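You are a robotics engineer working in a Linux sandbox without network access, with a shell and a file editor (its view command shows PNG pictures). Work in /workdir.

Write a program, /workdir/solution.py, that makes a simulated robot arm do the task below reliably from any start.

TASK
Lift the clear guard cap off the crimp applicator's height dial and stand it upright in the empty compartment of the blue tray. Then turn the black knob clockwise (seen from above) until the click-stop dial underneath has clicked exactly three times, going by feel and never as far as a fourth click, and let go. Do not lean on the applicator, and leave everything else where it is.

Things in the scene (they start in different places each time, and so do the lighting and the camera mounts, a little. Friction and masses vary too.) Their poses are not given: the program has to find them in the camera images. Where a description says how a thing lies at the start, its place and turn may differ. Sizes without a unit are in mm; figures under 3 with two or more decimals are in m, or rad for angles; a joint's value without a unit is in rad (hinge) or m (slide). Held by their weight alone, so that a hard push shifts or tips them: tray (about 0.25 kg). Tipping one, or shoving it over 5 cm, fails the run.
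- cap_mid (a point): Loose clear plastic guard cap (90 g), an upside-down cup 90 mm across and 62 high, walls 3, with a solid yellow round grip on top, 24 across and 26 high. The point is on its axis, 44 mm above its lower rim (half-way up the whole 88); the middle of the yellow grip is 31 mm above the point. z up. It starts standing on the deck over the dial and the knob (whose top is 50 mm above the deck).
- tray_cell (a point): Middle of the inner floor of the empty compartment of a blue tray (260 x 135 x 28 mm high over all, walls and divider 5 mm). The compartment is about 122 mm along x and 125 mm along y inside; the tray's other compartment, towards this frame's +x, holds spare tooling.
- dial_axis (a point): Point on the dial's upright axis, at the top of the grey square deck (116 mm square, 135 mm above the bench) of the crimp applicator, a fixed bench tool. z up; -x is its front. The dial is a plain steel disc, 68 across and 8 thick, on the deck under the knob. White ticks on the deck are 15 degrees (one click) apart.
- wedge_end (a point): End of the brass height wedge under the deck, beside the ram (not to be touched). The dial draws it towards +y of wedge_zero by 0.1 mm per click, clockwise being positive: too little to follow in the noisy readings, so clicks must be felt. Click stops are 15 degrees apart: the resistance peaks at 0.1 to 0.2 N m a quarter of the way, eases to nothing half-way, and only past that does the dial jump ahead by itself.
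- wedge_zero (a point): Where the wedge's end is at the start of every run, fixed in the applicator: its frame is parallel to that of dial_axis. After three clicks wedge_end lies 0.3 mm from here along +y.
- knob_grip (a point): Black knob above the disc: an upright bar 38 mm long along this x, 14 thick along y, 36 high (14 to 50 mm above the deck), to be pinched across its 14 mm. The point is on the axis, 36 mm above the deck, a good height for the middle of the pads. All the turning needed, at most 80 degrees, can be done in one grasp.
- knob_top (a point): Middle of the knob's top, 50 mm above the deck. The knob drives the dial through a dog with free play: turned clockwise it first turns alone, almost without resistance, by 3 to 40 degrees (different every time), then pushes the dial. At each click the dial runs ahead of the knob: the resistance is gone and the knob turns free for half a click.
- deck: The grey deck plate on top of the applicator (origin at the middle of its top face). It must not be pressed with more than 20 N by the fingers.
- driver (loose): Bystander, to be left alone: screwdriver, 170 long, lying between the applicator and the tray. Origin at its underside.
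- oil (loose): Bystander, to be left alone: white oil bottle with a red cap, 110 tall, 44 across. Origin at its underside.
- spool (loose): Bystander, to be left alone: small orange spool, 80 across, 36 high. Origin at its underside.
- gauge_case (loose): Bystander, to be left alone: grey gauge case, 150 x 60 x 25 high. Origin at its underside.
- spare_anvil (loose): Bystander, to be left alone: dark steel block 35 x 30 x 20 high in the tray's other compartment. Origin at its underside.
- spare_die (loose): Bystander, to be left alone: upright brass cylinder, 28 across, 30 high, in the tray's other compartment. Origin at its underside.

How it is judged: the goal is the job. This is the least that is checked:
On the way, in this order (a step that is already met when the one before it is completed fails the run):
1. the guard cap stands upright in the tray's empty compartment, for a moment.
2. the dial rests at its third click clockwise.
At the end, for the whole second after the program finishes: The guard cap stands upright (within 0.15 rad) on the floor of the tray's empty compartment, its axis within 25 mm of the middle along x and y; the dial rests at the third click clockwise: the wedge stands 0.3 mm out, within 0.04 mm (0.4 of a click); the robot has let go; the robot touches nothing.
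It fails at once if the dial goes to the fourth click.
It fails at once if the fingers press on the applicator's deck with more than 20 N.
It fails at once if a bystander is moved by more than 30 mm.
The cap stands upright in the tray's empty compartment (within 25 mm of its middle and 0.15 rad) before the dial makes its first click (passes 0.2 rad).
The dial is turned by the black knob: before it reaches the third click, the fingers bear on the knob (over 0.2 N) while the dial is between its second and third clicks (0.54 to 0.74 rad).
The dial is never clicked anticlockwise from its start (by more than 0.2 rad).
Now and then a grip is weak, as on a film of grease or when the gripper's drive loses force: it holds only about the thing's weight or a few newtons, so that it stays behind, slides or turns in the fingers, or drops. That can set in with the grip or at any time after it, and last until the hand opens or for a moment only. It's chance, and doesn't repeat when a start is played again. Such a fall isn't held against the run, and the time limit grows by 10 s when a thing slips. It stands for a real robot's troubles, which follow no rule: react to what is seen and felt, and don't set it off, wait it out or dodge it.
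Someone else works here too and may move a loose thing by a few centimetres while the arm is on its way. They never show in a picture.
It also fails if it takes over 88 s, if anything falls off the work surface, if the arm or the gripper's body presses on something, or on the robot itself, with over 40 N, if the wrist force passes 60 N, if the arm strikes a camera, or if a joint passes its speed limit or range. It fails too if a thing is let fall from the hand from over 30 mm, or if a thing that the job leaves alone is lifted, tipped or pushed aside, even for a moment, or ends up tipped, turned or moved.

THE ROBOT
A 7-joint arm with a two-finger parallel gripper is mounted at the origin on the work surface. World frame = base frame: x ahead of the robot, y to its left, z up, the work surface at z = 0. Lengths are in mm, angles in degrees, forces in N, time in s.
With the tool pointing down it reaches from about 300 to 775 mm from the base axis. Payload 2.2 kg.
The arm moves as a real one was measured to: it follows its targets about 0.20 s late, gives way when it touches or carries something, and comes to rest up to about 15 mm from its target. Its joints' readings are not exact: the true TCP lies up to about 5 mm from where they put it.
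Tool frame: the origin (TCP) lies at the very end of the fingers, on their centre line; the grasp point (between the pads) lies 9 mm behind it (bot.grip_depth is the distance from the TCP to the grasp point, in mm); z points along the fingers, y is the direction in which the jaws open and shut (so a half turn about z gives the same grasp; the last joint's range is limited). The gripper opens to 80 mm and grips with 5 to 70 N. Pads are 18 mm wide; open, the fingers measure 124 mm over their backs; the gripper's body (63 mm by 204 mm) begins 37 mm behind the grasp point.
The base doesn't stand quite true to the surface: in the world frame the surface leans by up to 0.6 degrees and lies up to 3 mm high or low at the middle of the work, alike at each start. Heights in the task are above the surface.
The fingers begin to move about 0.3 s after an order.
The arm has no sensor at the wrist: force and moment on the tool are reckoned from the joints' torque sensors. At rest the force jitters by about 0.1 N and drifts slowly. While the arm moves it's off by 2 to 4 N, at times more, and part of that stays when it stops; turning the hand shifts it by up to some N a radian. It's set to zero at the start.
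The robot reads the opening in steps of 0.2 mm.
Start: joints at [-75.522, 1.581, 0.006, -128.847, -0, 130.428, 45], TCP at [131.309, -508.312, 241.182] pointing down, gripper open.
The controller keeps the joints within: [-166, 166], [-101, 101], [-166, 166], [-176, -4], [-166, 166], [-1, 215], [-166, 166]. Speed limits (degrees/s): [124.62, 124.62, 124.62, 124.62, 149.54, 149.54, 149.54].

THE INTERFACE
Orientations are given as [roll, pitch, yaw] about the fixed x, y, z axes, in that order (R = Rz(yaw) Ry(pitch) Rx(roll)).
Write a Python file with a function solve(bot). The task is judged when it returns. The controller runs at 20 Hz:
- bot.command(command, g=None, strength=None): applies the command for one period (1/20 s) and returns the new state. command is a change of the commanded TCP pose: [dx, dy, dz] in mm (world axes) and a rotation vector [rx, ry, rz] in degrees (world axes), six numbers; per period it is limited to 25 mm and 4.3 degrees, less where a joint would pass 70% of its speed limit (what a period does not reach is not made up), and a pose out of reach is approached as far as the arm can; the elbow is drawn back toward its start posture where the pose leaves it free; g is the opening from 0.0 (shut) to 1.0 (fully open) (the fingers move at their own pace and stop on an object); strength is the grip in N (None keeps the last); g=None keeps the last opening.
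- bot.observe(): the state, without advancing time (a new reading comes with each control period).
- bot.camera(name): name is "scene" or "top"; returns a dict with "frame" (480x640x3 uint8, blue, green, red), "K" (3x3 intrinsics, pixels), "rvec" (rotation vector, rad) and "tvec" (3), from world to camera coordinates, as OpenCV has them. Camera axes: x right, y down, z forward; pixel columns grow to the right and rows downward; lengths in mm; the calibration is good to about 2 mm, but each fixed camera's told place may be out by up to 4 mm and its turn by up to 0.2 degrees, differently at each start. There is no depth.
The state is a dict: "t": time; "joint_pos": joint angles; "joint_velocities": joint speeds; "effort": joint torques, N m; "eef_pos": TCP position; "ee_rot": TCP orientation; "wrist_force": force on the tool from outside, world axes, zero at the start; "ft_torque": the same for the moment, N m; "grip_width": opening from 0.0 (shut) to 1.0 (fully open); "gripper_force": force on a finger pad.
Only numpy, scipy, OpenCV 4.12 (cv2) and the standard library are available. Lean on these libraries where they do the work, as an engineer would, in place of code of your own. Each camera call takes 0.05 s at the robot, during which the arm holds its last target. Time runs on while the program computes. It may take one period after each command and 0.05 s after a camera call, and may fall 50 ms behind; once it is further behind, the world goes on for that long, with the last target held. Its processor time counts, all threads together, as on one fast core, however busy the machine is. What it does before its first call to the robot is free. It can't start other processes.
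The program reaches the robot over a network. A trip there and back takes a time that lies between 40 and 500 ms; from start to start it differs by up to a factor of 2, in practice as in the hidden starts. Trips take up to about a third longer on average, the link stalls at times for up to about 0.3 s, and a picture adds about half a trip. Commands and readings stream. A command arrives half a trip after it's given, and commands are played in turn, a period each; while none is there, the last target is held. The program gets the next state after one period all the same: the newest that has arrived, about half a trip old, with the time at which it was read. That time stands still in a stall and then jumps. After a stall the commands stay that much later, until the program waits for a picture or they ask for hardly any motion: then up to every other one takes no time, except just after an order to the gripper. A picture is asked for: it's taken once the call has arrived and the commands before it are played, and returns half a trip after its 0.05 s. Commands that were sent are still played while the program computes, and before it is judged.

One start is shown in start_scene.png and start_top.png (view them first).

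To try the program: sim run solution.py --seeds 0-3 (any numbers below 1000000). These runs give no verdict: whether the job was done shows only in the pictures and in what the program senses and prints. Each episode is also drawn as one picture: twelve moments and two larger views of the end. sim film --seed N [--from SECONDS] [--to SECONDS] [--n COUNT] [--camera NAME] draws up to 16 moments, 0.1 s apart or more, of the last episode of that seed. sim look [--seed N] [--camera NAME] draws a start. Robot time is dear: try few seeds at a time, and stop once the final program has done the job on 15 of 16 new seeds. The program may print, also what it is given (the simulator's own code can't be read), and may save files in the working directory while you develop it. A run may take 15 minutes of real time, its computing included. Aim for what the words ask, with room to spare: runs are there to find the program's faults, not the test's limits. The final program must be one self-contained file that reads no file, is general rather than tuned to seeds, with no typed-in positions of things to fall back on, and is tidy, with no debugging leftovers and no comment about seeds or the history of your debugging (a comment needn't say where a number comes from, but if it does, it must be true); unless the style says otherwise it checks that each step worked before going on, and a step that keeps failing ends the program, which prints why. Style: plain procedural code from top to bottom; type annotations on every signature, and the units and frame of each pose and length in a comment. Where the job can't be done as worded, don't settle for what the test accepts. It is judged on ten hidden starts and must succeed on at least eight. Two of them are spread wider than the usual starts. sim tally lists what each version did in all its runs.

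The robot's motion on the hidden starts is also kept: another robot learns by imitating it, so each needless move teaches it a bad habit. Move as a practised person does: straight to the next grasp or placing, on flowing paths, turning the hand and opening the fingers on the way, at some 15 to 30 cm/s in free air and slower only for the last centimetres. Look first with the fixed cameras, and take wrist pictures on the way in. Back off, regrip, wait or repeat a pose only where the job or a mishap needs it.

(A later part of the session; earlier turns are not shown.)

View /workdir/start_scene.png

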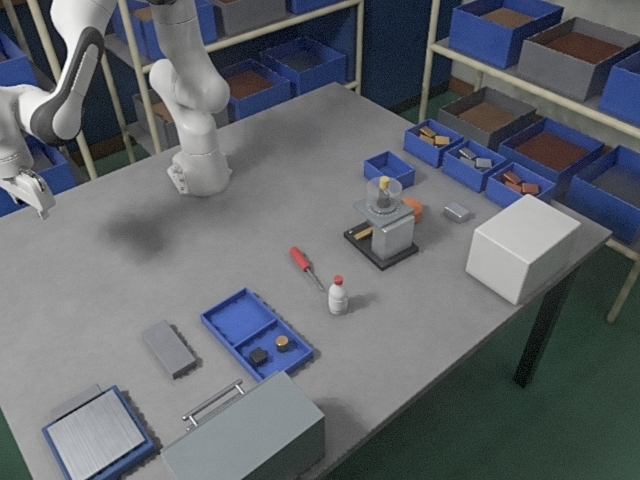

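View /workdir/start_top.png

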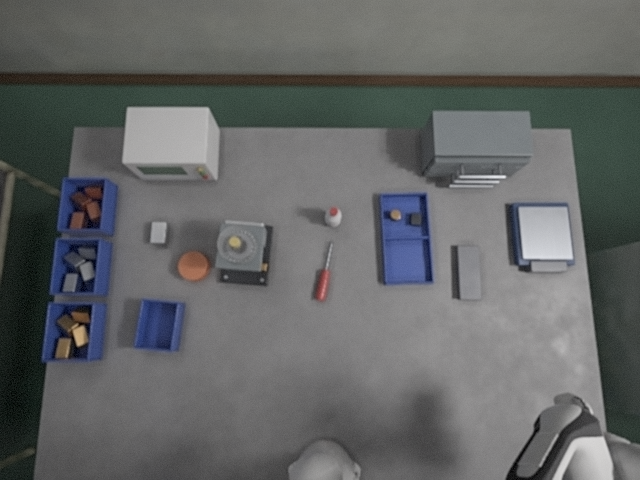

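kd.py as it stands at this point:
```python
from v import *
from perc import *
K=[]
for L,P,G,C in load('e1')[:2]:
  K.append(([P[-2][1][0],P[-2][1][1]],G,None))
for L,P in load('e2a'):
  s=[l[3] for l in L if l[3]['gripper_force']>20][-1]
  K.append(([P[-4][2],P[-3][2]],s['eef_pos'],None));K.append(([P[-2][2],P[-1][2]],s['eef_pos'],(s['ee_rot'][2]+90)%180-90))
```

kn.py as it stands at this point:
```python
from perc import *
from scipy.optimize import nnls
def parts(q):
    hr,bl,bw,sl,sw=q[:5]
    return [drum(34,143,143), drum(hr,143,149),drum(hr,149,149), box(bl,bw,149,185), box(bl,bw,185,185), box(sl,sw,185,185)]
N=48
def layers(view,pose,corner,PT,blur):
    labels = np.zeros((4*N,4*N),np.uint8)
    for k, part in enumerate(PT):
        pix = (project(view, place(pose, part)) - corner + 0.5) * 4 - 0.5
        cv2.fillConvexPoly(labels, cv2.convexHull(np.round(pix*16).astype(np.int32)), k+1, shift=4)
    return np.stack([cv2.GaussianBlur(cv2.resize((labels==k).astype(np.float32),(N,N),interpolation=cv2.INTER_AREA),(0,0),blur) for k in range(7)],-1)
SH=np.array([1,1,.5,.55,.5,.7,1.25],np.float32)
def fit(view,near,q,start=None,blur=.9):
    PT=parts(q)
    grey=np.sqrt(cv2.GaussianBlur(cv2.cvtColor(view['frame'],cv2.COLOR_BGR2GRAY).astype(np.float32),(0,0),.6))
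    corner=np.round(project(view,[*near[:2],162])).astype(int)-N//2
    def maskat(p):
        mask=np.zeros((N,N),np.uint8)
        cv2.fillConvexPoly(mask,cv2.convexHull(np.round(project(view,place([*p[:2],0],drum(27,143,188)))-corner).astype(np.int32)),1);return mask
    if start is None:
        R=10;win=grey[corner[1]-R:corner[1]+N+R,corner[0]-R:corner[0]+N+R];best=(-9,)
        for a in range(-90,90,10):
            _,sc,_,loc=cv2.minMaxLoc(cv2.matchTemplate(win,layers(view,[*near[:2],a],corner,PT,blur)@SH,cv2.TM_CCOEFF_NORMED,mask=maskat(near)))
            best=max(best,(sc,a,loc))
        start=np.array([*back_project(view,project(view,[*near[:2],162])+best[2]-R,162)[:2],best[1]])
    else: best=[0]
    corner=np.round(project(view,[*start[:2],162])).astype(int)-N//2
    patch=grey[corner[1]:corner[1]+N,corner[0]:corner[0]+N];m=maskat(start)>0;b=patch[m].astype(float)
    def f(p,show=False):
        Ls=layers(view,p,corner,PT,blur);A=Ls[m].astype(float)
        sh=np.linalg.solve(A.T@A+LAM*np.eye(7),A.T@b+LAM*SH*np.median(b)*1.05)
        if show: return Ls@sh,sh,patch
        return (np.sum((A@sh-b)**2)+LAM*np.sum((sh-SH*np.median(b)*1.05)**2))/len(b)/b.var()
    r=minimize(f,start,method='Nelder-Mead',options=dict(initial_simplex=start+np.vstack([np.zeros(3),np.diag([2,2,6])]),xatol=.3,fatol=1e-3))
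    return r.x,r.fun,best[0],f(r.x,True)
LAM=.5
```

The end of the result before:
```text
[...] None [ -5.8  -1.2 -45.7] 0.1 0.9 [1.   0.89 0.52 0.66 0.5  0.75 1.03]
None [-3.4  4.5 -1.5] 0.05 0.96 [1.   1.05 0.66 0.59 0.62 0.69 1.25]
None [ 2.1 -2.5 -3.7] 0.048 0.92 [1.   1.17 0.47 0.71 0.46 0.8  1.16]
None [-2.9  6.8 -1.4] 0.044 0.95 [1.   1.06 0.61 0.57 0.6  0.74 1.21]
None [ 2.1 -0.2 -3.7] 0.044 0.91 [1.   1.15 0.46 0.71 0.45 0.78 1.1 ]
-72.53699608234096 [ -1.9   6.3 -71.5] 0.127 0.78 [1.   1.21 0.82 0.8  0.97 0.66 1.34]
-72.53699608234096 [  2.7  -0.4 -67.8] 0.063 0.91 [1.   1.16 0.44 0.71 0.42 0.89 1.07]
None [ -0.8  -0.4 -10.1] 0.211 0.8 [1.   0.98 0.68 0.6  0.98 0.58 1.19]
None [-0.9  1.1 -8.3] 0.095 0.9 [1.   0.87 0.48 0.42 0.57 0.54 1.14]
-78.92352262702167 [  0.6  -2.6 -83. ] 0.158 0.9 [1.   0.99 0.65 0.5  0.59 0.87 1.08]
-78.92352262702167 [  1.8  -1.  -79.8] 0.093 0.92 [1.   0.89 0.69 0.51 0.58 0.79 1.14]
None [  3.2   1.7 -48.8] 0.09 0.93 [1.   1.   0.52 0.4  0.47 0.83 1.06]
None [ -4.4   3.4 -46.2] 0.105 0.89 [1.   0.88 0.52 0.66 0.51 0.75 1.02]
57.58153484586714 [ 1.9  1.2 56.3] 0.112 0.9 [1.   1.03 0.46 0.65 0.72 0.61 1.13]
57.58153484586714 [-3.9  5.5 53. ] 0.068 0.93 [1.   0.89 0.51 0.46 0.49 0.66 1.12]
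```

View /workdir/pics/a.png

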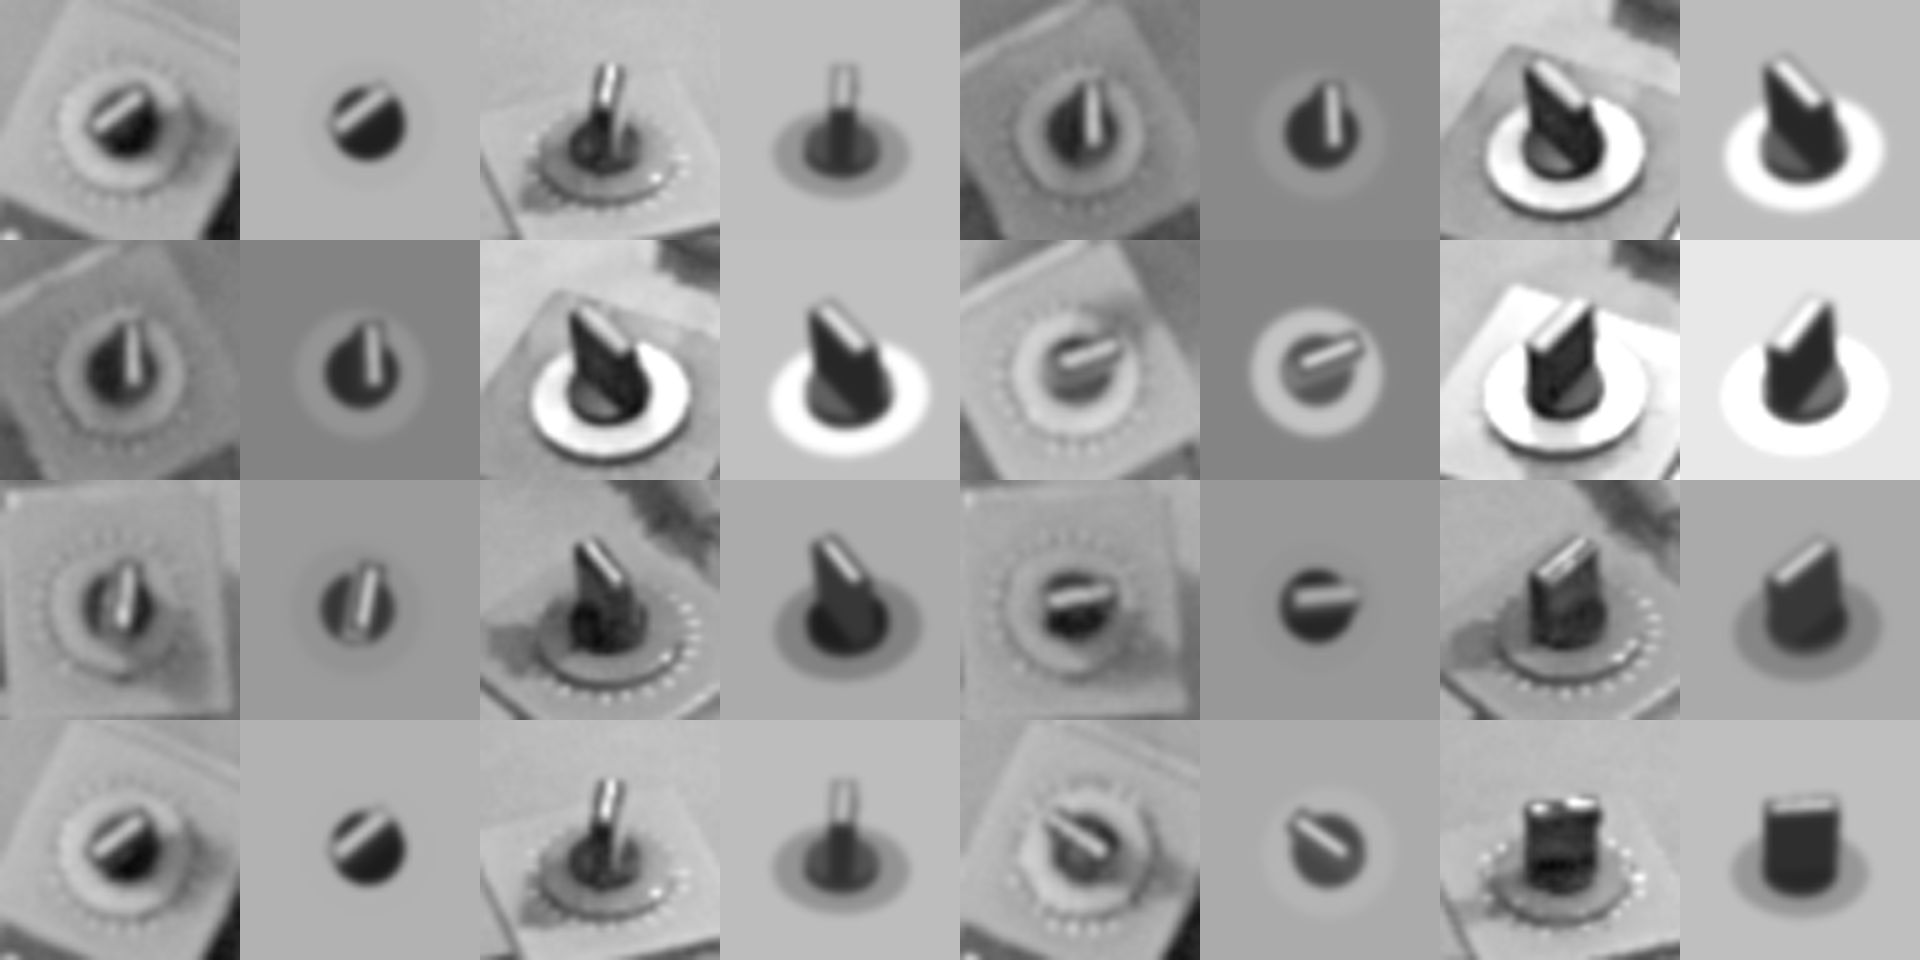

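```bash
cd /workdir; cat > solution.py <<'E'
"""Stand the applicator's guard cap in the tray, then turn the dial three clicks by feel.

Unless a comment says otherwise, lengths are in mm and angles in degrees, in the world frame.
  point:      [x, y, z]
  flat pose:  [x, y, yaw] of a thing that stands upright
  hand pose:  [x, y, z, yaw] of the TCP, with the fingers pointing down
  target:     the commanded hand pose; step() keeps this one array up to date
"""
from typing import Any, Callable

import cv2
import numpy as np
from scipy.ndimage import map_coordinates, uniform_filter1d
from scipy.optimize import minimize

View = dict[str, Any]  # what bot.camera returns
State = dict[str, Any]  # what bot.observe returns
Leg = tuple[list[float], float]  # hand pose to go to, speed in mm/s

# The things (mm; heights are world z unless they are named as a distance).
DECK_Z = 135.0
KNOB_GRIP_Z = DECK_Z + 36.0
KNOB_TOP_Z = DECK_Z + 50.0
KNOB_THICKNESS = 14.0
GRIP_ABOVE_RIM = 75.0  # from the cap's rim up to the middle of its yellow grip
GRIP_DIAMETER = 24.0
TRAY_HALF = np.array([130.0, 67.5])  # half its length and width, tray frame
TRAY_TOP_Z = 28.0
TRAY_FLOOR_Z = 5.0
CELL_X = 63.75  # from the tray's middle to a compartment's middle, tray frame

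# The robot.
PERIOD = 0.05  # s
FULL_OPENING = 80.0  # mm
WORK_OPENING = 54.0  # mm, around the yellow grip and the knob
PAD_WIDTH = 18.0  # mm
CAP_FORCE, KNOB_FORCE, MAX_FORCE = 40.0, 60.0, 70.0  # N
FAST, MEDIUM, SLOW, TOUCH = 280.0, 180.0, 80.0, 35.0  # mm/s
YAW_SPEED = 75.0  # degrees/s
TRIES = 4

# Feeling the clicks. Angles are degrees of clockwise turn since the knob was grasped.
CLICK = 15.0
CLICKS = 3
TURN_STEP = 0.6  # per period
RAMP = 8.3  # turn over which a click stop resists: half a click and the give of the pads
PEAK_GIVE = 0.37  # how far the wrist gives way at a click stop's peak resistance
WRIST_STIFFNESS = 0.4  # N m per degree of give
WRIST_POLE = 0.635  # share of the wrist's speed error that is left after one period
CONTACTS = np.arange(50.0, -7.0, -0.25)  # turns at which the free play might end


class Failure(Exception):
    """A step of the job that keeps going wrong."""


# ---------------------------------------------------------------- geometry

def project(view: View, points: np.ndarray) -> np.ndarray:
    """Pixels (..., 2) of world points (..., 3)."""
    pixels = (points @ cv2.Rodrigues(view["rvec"])[0].T + view["tvec"]) @ view["K"].T
    return pixels[..., :2] / pixels[..., 2:]


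def eye(view: View) -> np.ndarray:
    """World point at which the camera is."""
    return -cv2.Rodrigues(view["rvec"])[0].T @ view["tvec"]


def back_project(view: View, pixel: np.ndarray, z: float) -> np.ndarray:
    """World point at height z that is seen at the pixel."""
    ray = cv2.Rodrigues(view["rvec"])[0].T @ np.linalg.solve(view["K"], [*pixel, 1.0])
    return eye(view) + ray * (z - eye(view)[2]) / ray[2]


def to_world(poses: np.ndarray, points: np.ndarray) -> np.ndarray:
    """World points (..., n, 3) of the points (n, 3) in the frames of flat poses (..., 3)."""
    x, y, yaw = np.moveaxis(np.asarray(poses)[..., None], -2, 0)
    flat = x + 1j * y + np.exp(1j * np.radians(yaw)) * (points[:, 0] + 1j * points[:, 1])
    return np.stack([flat.real, flat.imag, np.broadcast_to(points[:, 2], flat.shape)], -1)


def grid(*axes: np.ndarray) -> np.ndarray:
    """All combinations of the axes' values, one per row."""
    return np.stack(np.meshgrid(*axes, indexing="ij"), -1).reshape(-1, len(axes))


def bearing(vector: np.ndarray) -> float:
    """Direction of a vector in the world's xy plane."""
    return float(np.degrees(np.arctan2(vector[1], vector[0])))


def wrap(angle: float, period: float) -> float:
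    """The equivalent angle nearest to zero."""
    return (angle + period / 2) % period - period / 2


def blend(from_top: np.ndarray, from_scene: np.ndarray) -> np.ndarray:
    """Mean of the two cameras' estimates; the top camera is nearer and looks straighter down."""
    return 0.6 * from_top + 0.4 * from_scene


def refine(cost: Callable[[np.ndarray], float], pose: np.ndarray) -> tuple[np.ndarray, float]:
    """The flat pose of least cost near the given one, and that cost."""
    simplex = pose + np.vstack([np.zeros(3), np.diag([2.0, 2.0, 4.0])])
    result = minimize(cost, pose, method="Nelder-Mead",
                      options={"initial_simplex": simplex, "xatol": 0.3, "fatol": 1e-3})
    return result.x, float(result.fun)


# ---------------------------------------------------------------- seeing the cap

def channels(view: View) -> list[np.ndarray]:
    """The picture's blue, green and red, lightly smoothed."""
    return list(cv2.split(cv2.GaussianBlur(view["frame"], (0, 0), 0.7).astype(np.float32)))


def yellow_spots(view: View) -> list[np.ndarray]:
    """Middle pixels of the yellow patches that are about the size of the cap's grip."""
    blue, green, red = channels(view)
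    chroma = green - blue
    yellow = (chroma > 0.2 * green + 4) & (red - green < 0.75 * chroma) & (green - red < 0.3 * chroma)
    mask = cv2.morphologyEx(yellow.astype(np.uint8), cv2.MORPH_OPEN, np.ones((3, 3), np.uint8))
    _, _, stats, middles = cv2.connectedComponentsWithStats(mask)
    return [middle for middle, area in zip(middles[1:], stats[1:, cv2.CC_STAT_AREA]) if 12 <= area <= 300]


def grip_near(view: View, point: np.ndarray, radius: float) -> np.ndarray | None:
    """Where one camera sees the yellow grip, taken to be at the point's height and near it."""
    spots = [back_project(view, spot, point[2]) for spot in yellow_spots(view)]
    near = [spot for spot in spots if np.linalg.norm(spot - point) < radius]
    return min(near, key=lambda spot: np.linalg.norm(spot - point), default=None)


def find_grip(top: View, scene: View, heights: np.ndarray) -> tuple[np.ndarray, np.ndarray] | None:
    """The yellow grip's middle, at the one of the heights where the cameras agree best.

    Also returns the scene camera's bias: what to add to its own estimates to get blended ones.
    """
    pairs = [(back_project(top, a, z), back_project(scene, b, z))
             for b in yellow_spots(scene) for a in yellow_spots(top) for z in heights]
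    pairs = [(a, b) for a, b in pairs if np.linalg.norm(a - b) < 28 and np.hypot(*a[:2]) < 800]
    if not pairs:
        return None
    a, b = min(pairs, key=lambda pair: np.linalg.norm(pair[0] - pair[1]))
    return blend(a, b), blend(a, b) - b


# ---------------------------------------------------------------- seeing the tray

def blueness(view: View) -> np.ndarray:
    """Picture that runs from 0 for grey to 1 for the tray's blue."""
    blue, green, red = channels(view)
    return np.clip(((blue - (green + red) / 2) / (blue + 20) - 0.1) / 0.2, 0, 1)


def sample(image: np.ndarray, view: View, points: np.ndarray) -> np.ndarray:
    """The image's values where the world points (..., 3) appear."""
    pixels = project(view, points)
    return map_coordinates(image, [pixels[..., 1], pixels[..., 0]], order=1)


def search_tray(top: View) -> np.ndarray:
    """Rough flat pose of the tray-sized blue rectangle, its +x towards the tooling."""
    xs, ys = np.arange(150.0, 950.0, 6.0), np.arange(-650.0, 650.0, 6.0)
    plan = sample(blueness(top), top, grid(xs, ys, [20.0])).reshape(len(xs), len(ys))
    offsets = np.arange(-168.0, 169.0, 6.0)
    fits = []
    for yaw in range(-90, 90, 6):
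        local = to_world(np.array([0.0, 0.0, -yaw]), grid(offsets, offsets, [0.0]))[:, :2]
        outside = (abs(local) - TRAY_HALF).max(axis=1).reshape(len(offsets), -1)
        body, ring = outside < 0, (outside > 3) & (outside < 20)
        match = cv2.filter2D(plan, -1, body / body.sum() - ring / ring.sum(), borderType=cv2.BORDER_CONSTANT)
        _, score, _, (column, row) = cv2.minMaxLoc(match)
        fits.append((score, xs[row], ys[column], yaw))
    pose = np.array(max(fits)[1:])

    blue, _, red = channels(top)
    span = np.arange(-48.0, 49.0, 3.0)
    behind, ahead = (np.percentile(sample(blue - red, top, to_world(pose, grid(span + x, span, [20.0]))), 3)
                     for x in (-CELL_X, CELL_X))
    return pose if ahead < behind else pose + [0.0, 0.0, 180.0]


def fit_tray(view: View, guess: np.ndarray) -> np.ndarray | None:
    """Flat pose of the tray from its outline in one picture, within 60 mm of the guess."""
    image = blueness(view)
    inner, outer = [], []  # points just inside and outside the outline, tray frame
    for axis, side in ((0, -1), (0, 1), (1, -1), (1, 1)):
        normal = side * np.eye(3)[axis]
        middle, ahead = to_world(guess, np.outer([TRAY_HALF[axis], TRAY_HALF[axis] + 1], normal))
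        faces_camera = (ahead - middle) @ (eye(view) - middle) > 0
        for k, along in enumerate(np.linspace(-0.9, 0.9, 16) * TRAY_HALF[1 - axis]):
            edge = normal * TRAY_HALF[axis] + along * np.eye(3)[1 - axis]
            edge[2] = 0.0 if faces_camera else TRAY_TOP_Z
            inner.append(edge - normal * (2.5, 6.0)[k % 2])
            outer.append(edge + normal * (2.5, 6.0)[k % 2])
    points = np.array(inner + outer)

    def cost(poses: np.ndarray) -> np.ndarray:
        inside, outside = np.split(sample(image, view, to_world(poses, points)), 2, axis=-1)
        return (outside - inside).mean(axis=-1)

    shifts = np.arange(-60.0, 61.0, 7.5)
    poses = guess + grid(shifts, shifts, np.arange(-15.0, 16.0, 5.0))
    pose, misfit = refine(cost, poses[np.argmin(cost(poses))])
    return pose if misfit < -0.35 else None


def cell_middle(tray: np.ndarray) -> np.ndarray:
    """World point in the middle of the empty compartment's floor."""
    return to_world(tray, np.array([[-CELL_X, 0.0, TRAY_FLOOR_Z]]))[0]


# ---------------------------------------------------------------- seeing the knob

def block(half_x: float, half_y: float, low: float, high: float) -> np.ndarray:
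    """Corners of a box on the knob's axis, knob frame, heights above the deck."""
    return grid([-half_x, half_x], [-half_y, half_y], [DECK_Z + low, DECK_Z + high])


def drum(radius: float, low: float, high: float) -> np.ndarray:
    """Rim points of a cylinder on the knob's axis, knob frame, heights above the deck."""
    angle, z = grid(np.radians(np.arange(0, 360, 15)), [DECK_Z + low, DECK_Z + high]).T
    return np.column_stack([radius * np.cos(angle), radius * np.sin(angle), z])


# In painting order: disc, hub, hub's top, bar, bar's top, white stripe. The bar is drawn a little
# small because painting widens it.
KNOB_PARTS = [drum(34, 8, 8), drum(18, 8, 14), drum(18, 14, 14),
              block(17.5, 6, 14, 50), block(17.5, 6, 50, 50), block(15.5, 2.3, 50, 50)]
KNOB_SHADES = np.array([1.0, 1.0, 0.55, 0.55, 0.55, 0.72, 1.2], np.float32)  # background first
KNOB_SURROUND = drum(27, 8, 53)
PATCH = 48  # pixels


def paint(view: View, pose: np.ndarray, corner: np.ndarray, parts: list[np.ndarray]) -> np.ndarray:
    """Share that the background and each part have of each pixel of the patch at the corner."""
    fine = np.zeros((4 * PATCH, 4 * PATCH), np.uint8)
    for label, part in enumerate(parts, 1):
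        pixels = (project(view, to_world(pose, part)) - corner + 0.5) * 4 - 0.5
        cv2.fillConvexPoly(fine, cv2.convexHull(np.round(pixels * 16).astype(np.int32)), label, shift=4)
    shares = [cv2.resize((fine == label).astype(np.float32), (PATCH, PATCH), interpolation=cv2.INTER_AREA)
              for label in range(len(parts) + 1)]
    return cv2.GaussianBlur(np.dstack(shares), (0, 0), 0.9)


def fit_knob(view: View, near: np.ndarray) -> np.ndarray | None:
    """Flat pose of the knob near a world point, by matching a painted knob to one picture."""
    grey = np.sqrt(cv2.GaussianBlur(cv2.cvtColor(view["frame"], cv2.COLOR_BGR2GRAY).astype(np.float32), (0, 0), 0.6))
    middle_z, reach = DECK_Z + 27, 10  # mm, pixels

    def patch_around(pose: np.ndarray, margin: int) -> tuple[np.ndarray, np.ndarray, np.ndarray]:
        corner = np.round(project(view, np.array([*pose[:2], middle_z]))) - PATCH // 2
        patch = cv2.getRectSubPix(grey, (PATCH + 2 * margin,) * 2, tuple(corner + (PATCH - 1) / 2))
        return corner, patch, paint(view, pose, corner, [KNOB_SURROUND])[..., 1] > 0.5

    corner, window, mask = patch_around(np.array([*near[:2], 0.0]), reach)
    matches = []
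    for yaw in range(-90, 90, 10):
        template = paint(view, np.array([*near[:2], yaw]), corner, KNOB_PARTS) @ KNOB_SHADES
        _, score, _, shift = cv2.minMaxLoc(
            cv2.matchTemplate(window, template, cv2.TM_CCOEFF_NORMED, mask=mask.astype(np.uint8)))
        matches.append((score, yaw, shift))
    _, yaw, shift = max(matches)
    pixel = project(view, np.array([*near[:2], middle_z])) + shift - reach
    rough = np.array([*back_project(view, pixel, middle_z)[:2], yaw])

    corner, patch, mask = patch_around(rough, 0)
    seen = np.append(patch[mask], 0.7 * KNOB_SHADES * np.median(patch[mask]))

    def cost(pose: np.ndarray) -> float:
        """Unexplained share of the patch's variance, the shades loosely tied to the usual ones."""
        shares = np.vstack([paint(view, pose, corner, KNOB_PARTS)[mask], 0.7 * np.eye(len(KNOB_SHADES))])
        shades = np.linalg.solve(shares.T @ shares, shares.T @ seen)
        return float(np.mean((shares @ shades - seen) ** 2) / patch[mask].var())

    pose, misfit = refine(cost, rough)
    return pose if misfit < 0.3 else None


def find_knob(top: View, scene: View, near: np.ndarray) -> np.ndarray | None:
    """Flat pose of the knob, if both cameras see it and agree."""
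    a, b = fit_knob(top, near), fit_knob(scene, near)
    if a is None or b is None:
        return None
    b[2] = a[2] + wrap(b[2] - a[2], 180)
    return blend(a, b) if np.linalg.norm(a[:2] - b[:2]) < 28 and abs(a[2] - b[2]) < 12 else None


# ---------------------------------------------------------------- moving

def step(bot: Any, target: np.ndarray, pose: np.ndarray) -> State:
    """Command the hand pose for one period."""
    change = pose - target
    target[:] = pose
    return bot.command([*change[:3], 0.0, 0.0, change[3]])


def order_fingers(bot: Any, opening: float, force: float | None = None) -> None:
    """Order an opening (mm) and a grip force (N) without waiting for them."""
    bot.command([0.0] * 6, opening / FULL_OPENING, force)


def width(state: State) -> float:
    """The fingers' opening in mm."""
    return state["grip_width"] * FULL_OPENING


def wait_for(bot: Any, done: Callable[[State], bool], seconds: float) -> bool:
    """Hold the target until the state is as wanted; False if the time runs out first."""
    return done(bot.observe()) or any(done(bot.command([0.0] * 6)) for _ in range(round(seconds / PERIOD)))


def glide(bot: Any, target: np.ndarray, legs: list[Leg], stop: Callable[[State], bool] | None = None) -> bool:
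    """Follow the legs as one path with rounded corners; False if `stop` cut it short.

    While the hand comes down on the path's end, its sideways error is steered out.
    """
    path = [target.copy()] * 5
    for pose, speed in legs:
        change = np.array(pose) - path[-1]
        seconds = max(np.linalg.norm(change[:3]) / speed, abs(change[3]) / YAW_SPEED)
        path.extend(np.linspace(path[-1], pose, int(np.ceil(seconds / PERIOD)) + 1)[1:])
    path = np.array(path + [path[-1]] * 4)
    for _ in range(2):
        path = uniform_filter1d(path, 5, axis=0, mode="nearest")
    trim = np.zeros(4)
    for k in range(1, len(path)):
        state = step(bot, target, path[k] + trim)
        if stop is not None and stop(state):
            return False
        error = path[-1, :2] - state["eef_pos"][:2]
        earlier = path[max(k - 8, 0)]
        if earlier[2] > path[-1, 2] and np.allclose(earlier[:2], path[-1, :2], atol=3) and np.linalg.norm(error) < 15:
            trim[:2] += 0.06 * error
    return True


def hand_yaw(target: np.ndarray, point: np.ndarray, yaw: float, room: float = 0.0) -> float:
    """Of the yaws that give the same grasp at the point, the nearest that the last joint allows.

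    `room` is the clockwise turn that must still be possible from there.
    """
    yaws = yaw + 180.0 * np.arange(-3, 4)
    last_joint = 45.0 + bearing(point) - yaws
    yaws = yaws[(last_joint > -155) & (last_joint + room < 155)]
    return float(yaws[np.argmin(abs(yaws - target[3]))])


def close_on(bot: Any, thickness: float, force: float) -> bool:
    """Wait for the closing fingers, regripping if they are weak; True if they hold the thickness (mm)."""
    for _ in range(TRIES):
        wait_for(bot, lambda s: width(s) < thickness + 1.2, 1.8)
        firm = wait_for(bot, lambda s: s["gripper_force"] > 0.7 * force, 0.4)
        if width(bot.observe()) < thickness - 4:
            return False
        if firm:
            return width(bot.observe()) < thickness + 4
        print("The grip is weak: gripping again.")
        let_go(bot, thickness)
        order_fingers(bot, 0.0, force)
    return False


def let_go(bot: Any, thickness: float) -> None:
    """Open the fingers until they are clear of a thing of the thickness (mm)."""
    order_fingers(bot, WORK_OPENING)
    if not wait_for(bot, lambda s: width(s) > thickness + 14, 2.5):
        raise Failure("the fingers do not open")


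def look_from_aside(bot: Any, target: np.ndarray) -> tuple[View, View]:
    """Draw the hand back out of both cameras' way and take their pictures."""
    swing = -40.0
    x, y, _ = to_world(np.array([0.0, 0.0, bearing(target) + swing]), np.array([[340.0, 0.0, 0.0]]))[0]
    z = max(target[2], 260.0)
    glide(bot, target, [([*target[:2], z, target[3]], MEDIUM), ([x, y, 290.0, target[3] + swing], FAST)])
    return bot.camera("top"), bot.camera("scene")


# ---------------------------------------------------------------- the cap

def holds_cap(state: State) -> bool:
    """Whether the yellow grip is still between the pads."""
    return width(state) > GRIP_DIAMETER - 6


def grasp_cap(bot: Any, target: np.ndarray, grip: np.ndarray, yaw: float, bias: np.ndarray) -> bool:
    """Take the cap by its grip (world point, updated if the cap has been moved meanwhile)."""
    order_fingers(bot, WORK_OPENING)
    legs = [([*grip[:2], grip[2] + 45, yaw], FAST)]
    if grip[2] < KNOB_TOP_Z:
        legs.insert(0, ([*grip[:2], KNOB_TOP_Z + 50, yaw], FAST))
    glide(bot, target, legs)
    seen = grip_near(bot.camera("scene"), grip - bias, 60.0)
    legs = []
    if seen is not None and np.linalg.norm(seen + bias - grip) > 5:
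        print(f"The cap has moved by {np.linalg.norm(seen + bias - grip):.0f} mm.")
        grip[:] = seen + bias
        legs.append(([*grip[:2], target[2], yaw], MEDIUM))
    glide(bot, target, legs + [([*grip[:2], grip[2] - 2, yaw], SLOW)])
    order_fingers(bot, 0.0, CAP_FORCE)
    return close_on(bot, GRIP_DIAMETER, CAP_FORCE)


def lower_cap(bot: Any, target: np.ndarray, point: np.ndarray) -> bool:
    """Lower the TCP to the world point at which the cap should stand; False if it is blocked above."""
    unloaded = bot.observe()["wrist_force"][2]

    def landed(state: State) -> bool:
        return state["wrist_force"][2] - unloaded > 5 or not holds_cap(state)

    glide(bot, target, [([*point[:2], point[2] + 8, target[3]], SLOW),
                        ([*point[:2], point[2] - 2, target[3]], TOUCH)], landed)
    wait_for(bot, lambda s: landed(s) or s["eef_pos"][2] < point[2] + 5, 1.0)
    state = bot.observe()
    blocked = holds_cap(state) and state["eef_pos"][2] > point[2] + 15
    return not blocked


def carry_cap(bot: Any, target: np.ndarray, grip: np.ndarray, tray: np.ndarray, bias: np.ndarray) -> bool:
    """Carry the cap from its grip's place to the tray and stand it there; False if it slips out.

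    The tray's flat pose is updated if it has been moved meanwhile.
    """
    tcp_above_rim = bot.observe()["eef_pos"][2] - grip[2] + GRIP_ABOVE_RIM
    cell = cell_middle(tray)
    yaw = hand_yaw(target, cell, tray[2] + 90)  # the gripper's body lies along the tray
    way = cell[:2] - target[:2]
    share = min(70.0 / np.linalg.norm(way), 0.5)  # of the way, until the cap has passed the knob
    over_bottle, over_walls = tcp_above_rim + 150, tcp_above_rim + TRAY_TOP_Z + 22
    lifted = max(target[2] + 80, over_bottle)
    tightened = False

    def slipped_out(state: State) -> bool:
        nonlocal tightened
        if state["gripper_force"] < 0.6 * CAP_FORCE and not tightened:
            print("The grip on the cap is giving: tightening it.")
            order_fingers(bot, 0.0, MAX_FORCE)
            tightened = True
        return not holds_cap(state)

    if not glide(bot, target, [([*target[:2], lifted, target[3]], MEDIUM),
                               ([*target[:2] + share * way, lifted, target[3] + share * (yaw - target[3])], FAST),
                               ([*cell[:2], over_bottle, yaw], FAST),
                               ([*cell[:2], over_walls, yaw], MEDIUM)], slipped_out):
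        return False
    for _ in range(TRIES):
        seen = fit_tray(bot.camera("scene"), tray - bias)
        if seen is not None and np.linalg.norm(cell_middle(seen + bias) - cell) > 5:
            tray[:] = seen + bias
            print(f"The tray has moved by {np.linalg.norm(cell_middle(tray) - cell):.0f} mm.")
            cell = cell_middle(tray)
            glide(bot, target, [([*cell[:2], over_walls, yaw], MEDIUM)])
        if lower_cap(bot, target, cell + [0.0, 0.0, tcp_above_rim]):
            return holds_cap(bot.observe())
        print("The cap has met something above the tray's floor.")
        glide(bot, target, [([*target[:2], over_walls, yaw], SLOW)])
    raise Failure("the cap does not go down into the tray")


def stands_in_cell(grip: np.ndarray | None, tray: np.ndarray) -> bool:
    """Whether a grip at the world point belongs to a cap on the floor of the empty compartment."""
    if grip is None:
        return False
    offset = to_world(np.array([0.0, 0.0, -tray[2]]), (grip - cell_middle(tray))[None])[0]
    return bool(abs(offset[:2]).max() < 22 and abs(offset[2] - GRIP_ABOVE_RIM) < 6)


def move_cap(bot: Any, target: np.ndarray, grip: np.ndarray, tray: np.ndarray, axis: np.ndarray,
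             grip_bias: np.ndarray, tray_bias: np.ndarray) -> None:
    """Get the cap into the tray, taking it up again wherever it slips out. `axis` is the dial's xy."""
    for _ in range(TRIES):
        beside = np.linalg.norm(grip[:2] - axis) > 60
        # Next to the applicator, the gripper's long body must not point at it.
        yaw = hand_yaw(target, grip, bearing(axis - grip[:2])) if beside else bearing(grip)
        if grasp_cap(bot, target, grip, yaw, grip_bias) and carry_cap(bot, target, grip, tray, tray_bias):
            order_fingers(bot, WORK_OPENING)
            return
        print("The cap is not in the hand: looking for it.")
        order_fingers(bot, WORK_OPENING)
        if np.linalg.norm(target[:2] - grip[:2]) < 60:
            glide(bot, target, [([*grip[:2], max(target[2], grip[2] + 45), yaw], MEDIUM)])
            if grip_near(bot.camera("scene"), grip - grip_bias, 12.0) is not None:
                continue
        top, scene = look_from_aside(bot, target)
        found = find_grip(top, scene, GRIP_ABOVE_RIM + np.array([0.0, TRAY_FLOOR_Z, 15.0, DECK_Z, DECK_Z + 10]))
        if found is None:
            raise Failure("the cap has slipped out and is not seen standing anywhere")
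        grip, grip_bias = found
        if stands_in_cell(grip, tray):
            return
    raise Failure("the cap keeps slipping out of the hand")


# ---------------------------------------------------------------- the knob

def grasp_knob(bot: Any, target: np.ndarray, knob: np.ndarray) -> View:
    """Pinch the knob across its bar. Returns a scene picture taken while the fingers close."""
    # A little anticlockwise of the bar, so that closing on it does not use up the free play.
    yaw = hand_yaw(target, knob, knob[2] + 1.5, room=90.0)
    glide(bot, target, [([*target[:2], max(target[2], 165.0), target[3]], MEDIUM),
                        ([*knob[:2], KNOB_TOP_Z + 45, yaw], FAST),
                        ([*knob[:2], KNOB_TOP_Z + 10, yaw], 1.5 * SLOW),
                        ([*knob[:2], KNOB_GRIP_Z - bot.grip_depth + 2, yaw], SLOW)])
    order_fingers(bot, 0.0, KNOB_FORCE)
    scene = bot.camera("scene")
    if not close_on(bot, KNOB_THICKNESS, KNOB_FORCE):
        raise Failure("the fingers get no hold of the knob")
    # Closing has centred the hand on the knob: stop pulling it back.
    step(bot, target, np.array([*bot.observe()["eef_pos"][:2], *target[2:]]))
    return scene


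def knob_lag(state: State) -> float:
    """Degrees by which the knob stays behind the hand when it pries the fingers apart."""
    angles = np.radians(np.arange(46.0))
    widths = KNOB_THICKNESS / np.cos(angles) + PAD_WIDTH * np.tan(angles)
    return float(np.degrees(np.interp(width(state), widths, angles)))


def click_give(turns: np.ndarray, contacts: np.ndarray) -> np.ndarray:
    """The wrist's give at each turn (columns) if the free play ends at each contact (rows)."""
    driven = turns - contacts[:, None]
    return PEAK_GIVE * np.sin(np.pi * np.minimum(np.maximum(driven, 0) % CLICK, RAMP) / RAMP)


def felt_changes(log: list[list[float]]) -> tuple[np.ndarray, ...]:
    """Changes of the dial's resistance between readings [time, turn, moment about z in N m].

    The wrist gives way under load, so at a steady command its speed shows the resistance far
    more cleanly than the moment does. The moment stands in where the motion was not steady (on
    starting, or when the link stalls). Returns the turns before and after each change, the
    change as degrees of give, and its noise. Ground that is covered again is left out.
    """
    time, turn, moment = np.array(log).T
    advance = np.diff(turn)
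    give = TURN_STEP - (advance - WRIST_POLE * np.append(0.0, advance[:-1])) / (1 - WRIST_POLE)
    even = (abs(np.diff(time) - PERIOD) < 1e-3) & (abs(give) < 0.2)
    steady = even & np.append(False, even[:-1]) & np.append(even[1:], True)
    change = np.where(steady, give, np.diff(moment) / WRIST_STIFFNESS)
    noise = np.where(steady, 0.025, 0.07)
    new = turn[1:] > np.maximum.accumulate(turn)[:-1] + 0.1
    return turn[:-1][new], turn[1:][new], change[new], noise[new]


def find_contact(log: list[list[float]], pried_at: float) -> tuple[float, list[float]]:
    """The turn at which the free play ends, and how strongly each click has shown (1 is usual).

    A knob that pried the fingers apart at some turn had met the dial by then.
    """
    before, after, change, noise = felt_changes(log)
    expected = click_give(after, CONTACTS) - click_give(before, CONTACTS)
    misfit = np.log1p(((change - expected) / noise) ** 2).sum(axis=1) + 10.0 * (CONTACTS > pried_at + 2)
    best = int(np.argmin(misfit))
    strengths = []
    for click in range(CLICKS):
        weight = expected[best] / noise ** 2 * ((after - CONTACTS[best]) // CLICK == click)
        strengths.append(float(weight @ change / (weight @ expected[best] + 1e-9)))
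    return float(CONTACTS[best]), strengths


def regrip_knob(bot: Any, target: np.ndarray) -> None:
    """Turn the hand back until it is square to the knob, and grip afresh."""
    wait_for(bot, lambda s: abs(wrap(s["ee_rot"][2] - target[3], 360)) < 1.5, 1.2)
    lag = knob_lag(bot.observe())
    order_fingers(bot, KNOB_THICKNESS + 20)
    glide(bot, target, [([*target[:3], target[3] + lag + 2], SLOW)])
    wait_for(bot, lambda s: width(s) > KNOB_THICKNESS + 14, 1.5)
    order_fingers(bot, 0.0, KNOB_FORCE)
    if not close_on(bot, KNOB_THICKNESS, KNOB_FORCE):
        raise Failure("the fingers get no new hold of the knob")


def turn_knob(bot: Any, target: np.ndarray) -> None:
    """Turn clockwise at a steady pace, and stop in the free stretch that follows the third click."""
    start = target[3]
    log: list[list[float]] = []
    contact, strengths, pried_at = CONTACTS.max(), [0.0] * CLICKS, np.inf
    regrips = idle = 0
    while idle * PERIOD < 2.0:
        left = contact + CLICKS * CLICK - 1.0 - (start - target[3])
        advance = TURN_STEP if left > TURN_STEP / 2 else 0.0
        idle = 0 if advance else idle + 1
        state = step(bot, target, target - [0.0, 0.0, 0.0, advance])
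        lag = knob_lag(state)
        turn = wrap(start - state["ee_rot"][2], 360) - lag
        if lag > 3:
            print("The knob is prying the fingers apart: gripping again.")
            regrips += 1
            if regrips > TRIES:
                raise Failure("the knob keeps twisting out of the fingers")
            pried_at = min(pried_at, turn)
            regrip_knob(bot, target)
            continue
        if not log or state["t"] > log[-1][0]:
            log.append([state["t"], turn, state["ft_torque"][2]])
        if len(log) > 2:
            contact, strengths = find_contact(log, pried_at)
        if turn > CONTACTS.max() + RAMP and max(strengths) < 0.3:
            raise Failure("the knob turns but no click is felt")
        if not advance and turn > contact + (CLICKS - 1) * CLICK + RAMP + 2:
            print(f"Free play {contact:.1f} degrees; strengths of the clicks {np.round(strengths, 2)}.")
            if min(strengths) < 0.3 and not regrips:
                raise Failure("not all three clicks were felt clearly")
            return
    raise Failure("the knob does not follow the hand")


# ---------------------------------------------------------------- the job

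def do_job(bot: Any, target: np.ndarray) -> None:
    """Look, move the cap, turn the knob."""
    for _ in range(TRIES):
        top, scene = bot.camera("top"), bot.camera("scene")
        found = find_grip(top, scene, np.array([DECK_Z + GRIP_ABOVE_RIM]))
        rough = search_tray(top)
        tray_top, tray_scene = fit_tray(top, rough), fit_tray(scene, rough)
        if found is not None and tray_top is not None and tray_scene is not None:
            break
    else:
        raise Failure("the cap and the tray are not both seen")
    grip, grip_bias = found
    axis = grip[:2].copy()
    tray = blend(tray_top, tray_scene)
    tray_bias = tray - tray_scene
    move_cap(bot, target, grip, tray, axis, grip_bias, tray_bias)

    # These pictures are taken while the fingers open.
    knob = find_knob(bot.camera("top"), bot.camera("scene"), axis)
    if not wait_for(bot, lambda s: width(s) > GRIP_DIAMETER + 14, 2.5):
        raise Failure("the fingers do not let go of the cap")
    if knob is None:
        print("The knob is hidden: looking again with the arm aside.")
        knob = find_knob(*look_from_aside(bot, target), axis)
    if knob is None:
        raise Failure("the knob is not seen")

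    scene = grasp_knob(bot, target, knob)
    bias = np.append(tray_bias[:2], 0.0)
    standing = grip_near(scene, cell_middle(tray) + [0.0, 0.0, GRIP_ABOVE_RIM] - bias, 60.0)
    if standing is None or not stands_in_cell(standing + bias, tray):
        raise Failure("the cap is not seen standing in the tray, so the dial is left alone")
    turn_knob(bot, target)


def solve(bot: Any) -> None:
    """Do the job, and leave the hand open and clear of everything."""
    state = bot.observe()
    target = np.array([*state["eef_pos"], state["ee_rot"][2]])
    try:
        do_job(bot, target)
        print("Done: the cap is in the tray and the dial has clicked three times.")
    except Failure as failure:
        print(f"Giving up: {failure}.")
        if abs(width(bot.observe()) - GRIP_DIAMETER) < 3:
            return  # opening now would drop the cap
    order_fingers(bot, WORK_OPENING)
    wait_for(bot, lambda s: width(s) > KNOB_THICKNESS + 10, 2.5)
    glide(bot, target, [([*target[:2], max(target[2], KNOB_TOP_Z + 40), target[3]], MEDIUM)])
E
cat > t10.py <<'E'
from kd import D,K,load
from solution import *
import time
for d in D:
  t,s=d['top'][0],d['scene'][0];t0=time.process_time()
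  g,b=find_grip(t,s,np.array([210.]));r=search_tray(t);a,c=fit_tray(t,r),fit_tray(s,r)
  print(g.round(),b.round(1),r,a.round(1),(blend(a,c)-c).round(1),round(time.process_time()-t0,2),(fit_tray(s,c+[33,-28,8])-c).round(1))
for vs,G,y in K:
  t0=time.process_time();print(y,find_knob(*vs,G),round(time.process_time()-t0,2))
for L,P in load('e2a'):
  t,s=P[0][2],P[1][2];r=search_tray(t);c=fit_tray(s,r);g,b=find_grip(t,s,np.array([210.]));print(fit_tray(P[3][2],c)-c,grip_near(P[2][2],g-b,60)+b-g)
  c=np.array([l[0] for l in L]);i=np.where((abs(c[:,:3]).sum(1)==0)&(c[:,5]<0))[0];i=i[i>200];S=[l[3] for l in L[i[0]:i[-1]]]
  log=[[s['t'],wrap(S[0]['ee_rot'][2]-s['ee_rot'][2],360),s['ft_torque'][2]] for s in S]
  t0=time.process_time();print([find_contact(log[:n],np.inf)[0] for n in range(3,len(log),6)],find_contact(log,np.inf),time.process_time()-t0)
E
python3 t10.py
```

```text
[ 616. -175.  210.] [-5.6  5.9  0. ] [630. 232.  -6.] [632.2 230.3  -2.9] [-1.5  3.5  0.2] 0.22 [ 0.1 -0.1 -0.1]
[524. 209. 210.] [ 7.8 -3.2  0. ] [558. -74.   6.] [559.7 -77.1   8.1] [ 7.5 -2.8  0.3] 0.19 [0.2 0.2 0.1]
[578. 147. 210.] [ 5.5 -2.7 -0. ] [ 498. -278.  -18.] [ 497.  -279.2  -15.2] [ 3.9 -3.2 -0. ] 0.2 [0.1 0.3 0.2]
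[ 555. -124.  210.] [ 1.5 -1.8 -0. ] [570. 268. -12.] [569.2 267.  -12. ] [-1.1 -0.5  0.2] 0.19 [-0.3 -0.1  0.2]
[657. 124. 210.] [ 3.5 -3.8  0. ] [ 528. -284.  -12.] [ 524.8 -282.7  -11.5] [ 1.7 -1.7 -0.3] 0.21 [-0.2  0.1 -0.1]
[ 579. -266.  210.] [ 1.1 -0.1  0. ] [654. 214. -18.] [653.5 213.3 -15.7] [ 1.4  0.7 -0. ] 0.2 [0.2 0.  0.2]
[640. 264. 210.] [ 1.1 -1.6  0. ] [ 492. -254.   -6.] [ 493.  -252.3   -5.5] [-0.7 -1.2  0. ] 0.21 [-0.   0.2  0. ]
[592. 337. 210.] [-4.   3.8  0. ] [ 558. -200.   -6.] [ 558.7 -202.2   -4.2] [-3.1  0.2  0.1] 0.15 [-0.2  0.   0. ]
[ 642. -269.  210.] [ 6.2 -1.7  0. ] [654. 136.  12.] [656.4 138.4  14.2] [ 5.4 -2.7 -0.1] 0.14 [ 0.1 -0.1  0.1]
[531. -90. 210.] [ 1.7 -3.8 -0. ] [618. 118.  12.] [617.1 118.6  11.2] [-0.6 -3.3  0.4] 0.17 [ 0.  -0.1 -0.1]
[518. 168. 210.] [-1.9 -1.1  0. ] [ 570. -248.   12.] [ 570.3 -249.4   11.8] [-1.2 -3.   0.1] 0.17 [ 0.2  0.1 -0. ]
[473. 186. 210.] [0.7 1.5 0. ] [ 558. -206.  -12.] [ 560.2 -209.3  -12.4] [0.8 0.2 0.1] 0.15 [-0.1  0.1  0. ]
None [576.35381591 144.9223143  -49.47147622] 0.17
None [ 614.90343925 -172.69203332   -3.74843458] 0.2
None [ 615.23461646 -172.73096352   -2.76762673] 0.23
-72.53699608234096 [ 616.23853655 -173.37244709  -68.77134634] 0.19
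None [ 554.05655537 -123.76023859  -10.43046993] 0.23
-78.92352262702167 [ 555.88663109 -125.53377579  -79.37553407] 0.19
None [576.38368638 145.04871297 -49.5166955 ] 0.19
57.58153484586714 [575.75255463 145.41592671  56.7133889 ] 0.21
[ 0.59184778 -0.21259324 -0.21175197] [-1.13686838e-13  0.00000000e+00  0.00000000e+00]
[50.0, -2.25, 6.0, 50.0, 13.25, 15.75, 15.75, 15.75, 15.75, 15.75, 15.75, 15.75, 15.75, 15.75, 15.75, 15.75, 15.75, 15.75, 15.75, 15.75] (15.75, [1.1916963243992906, 1.2019775680714415, 1.208328754552495]) 0.02469684300000008
[-0.03203123 -0.47523888  0.36550636] [-0.04148356  0.68329991  0.        ]
[50.0, 50.0, 50.0, 50.0, 50.0, 50.0, 50.0, 50.0, 50.0, 31.25, 31.25, 31.25, 31.25, 31.25, 31.25, 31.25, 31.25, 31.25, 31.25, 31.25] (31.25, [1.0617572820682653, 1.0238763598344234, 1.0350204988496616]) 0.026629472999999848
[0.5454405  0.16109509 0.15168552] [ 3.21150196e-01 -2.67136941e-01  1.13686838e-13]
[50.0, 0.75, 50.0, 50.0, 50.0, 14.5, 14.5, 14.5, 14.5, 14.5, 14.5, 14.5, 14.5, 14.5, 14.5, 14.5, 14.5, 14.5, 14.5, 14.5] (14.5, [1.0034612084969565, 1.0100230101525476, 1.0086228744557526]) 0.02500040400000003
```

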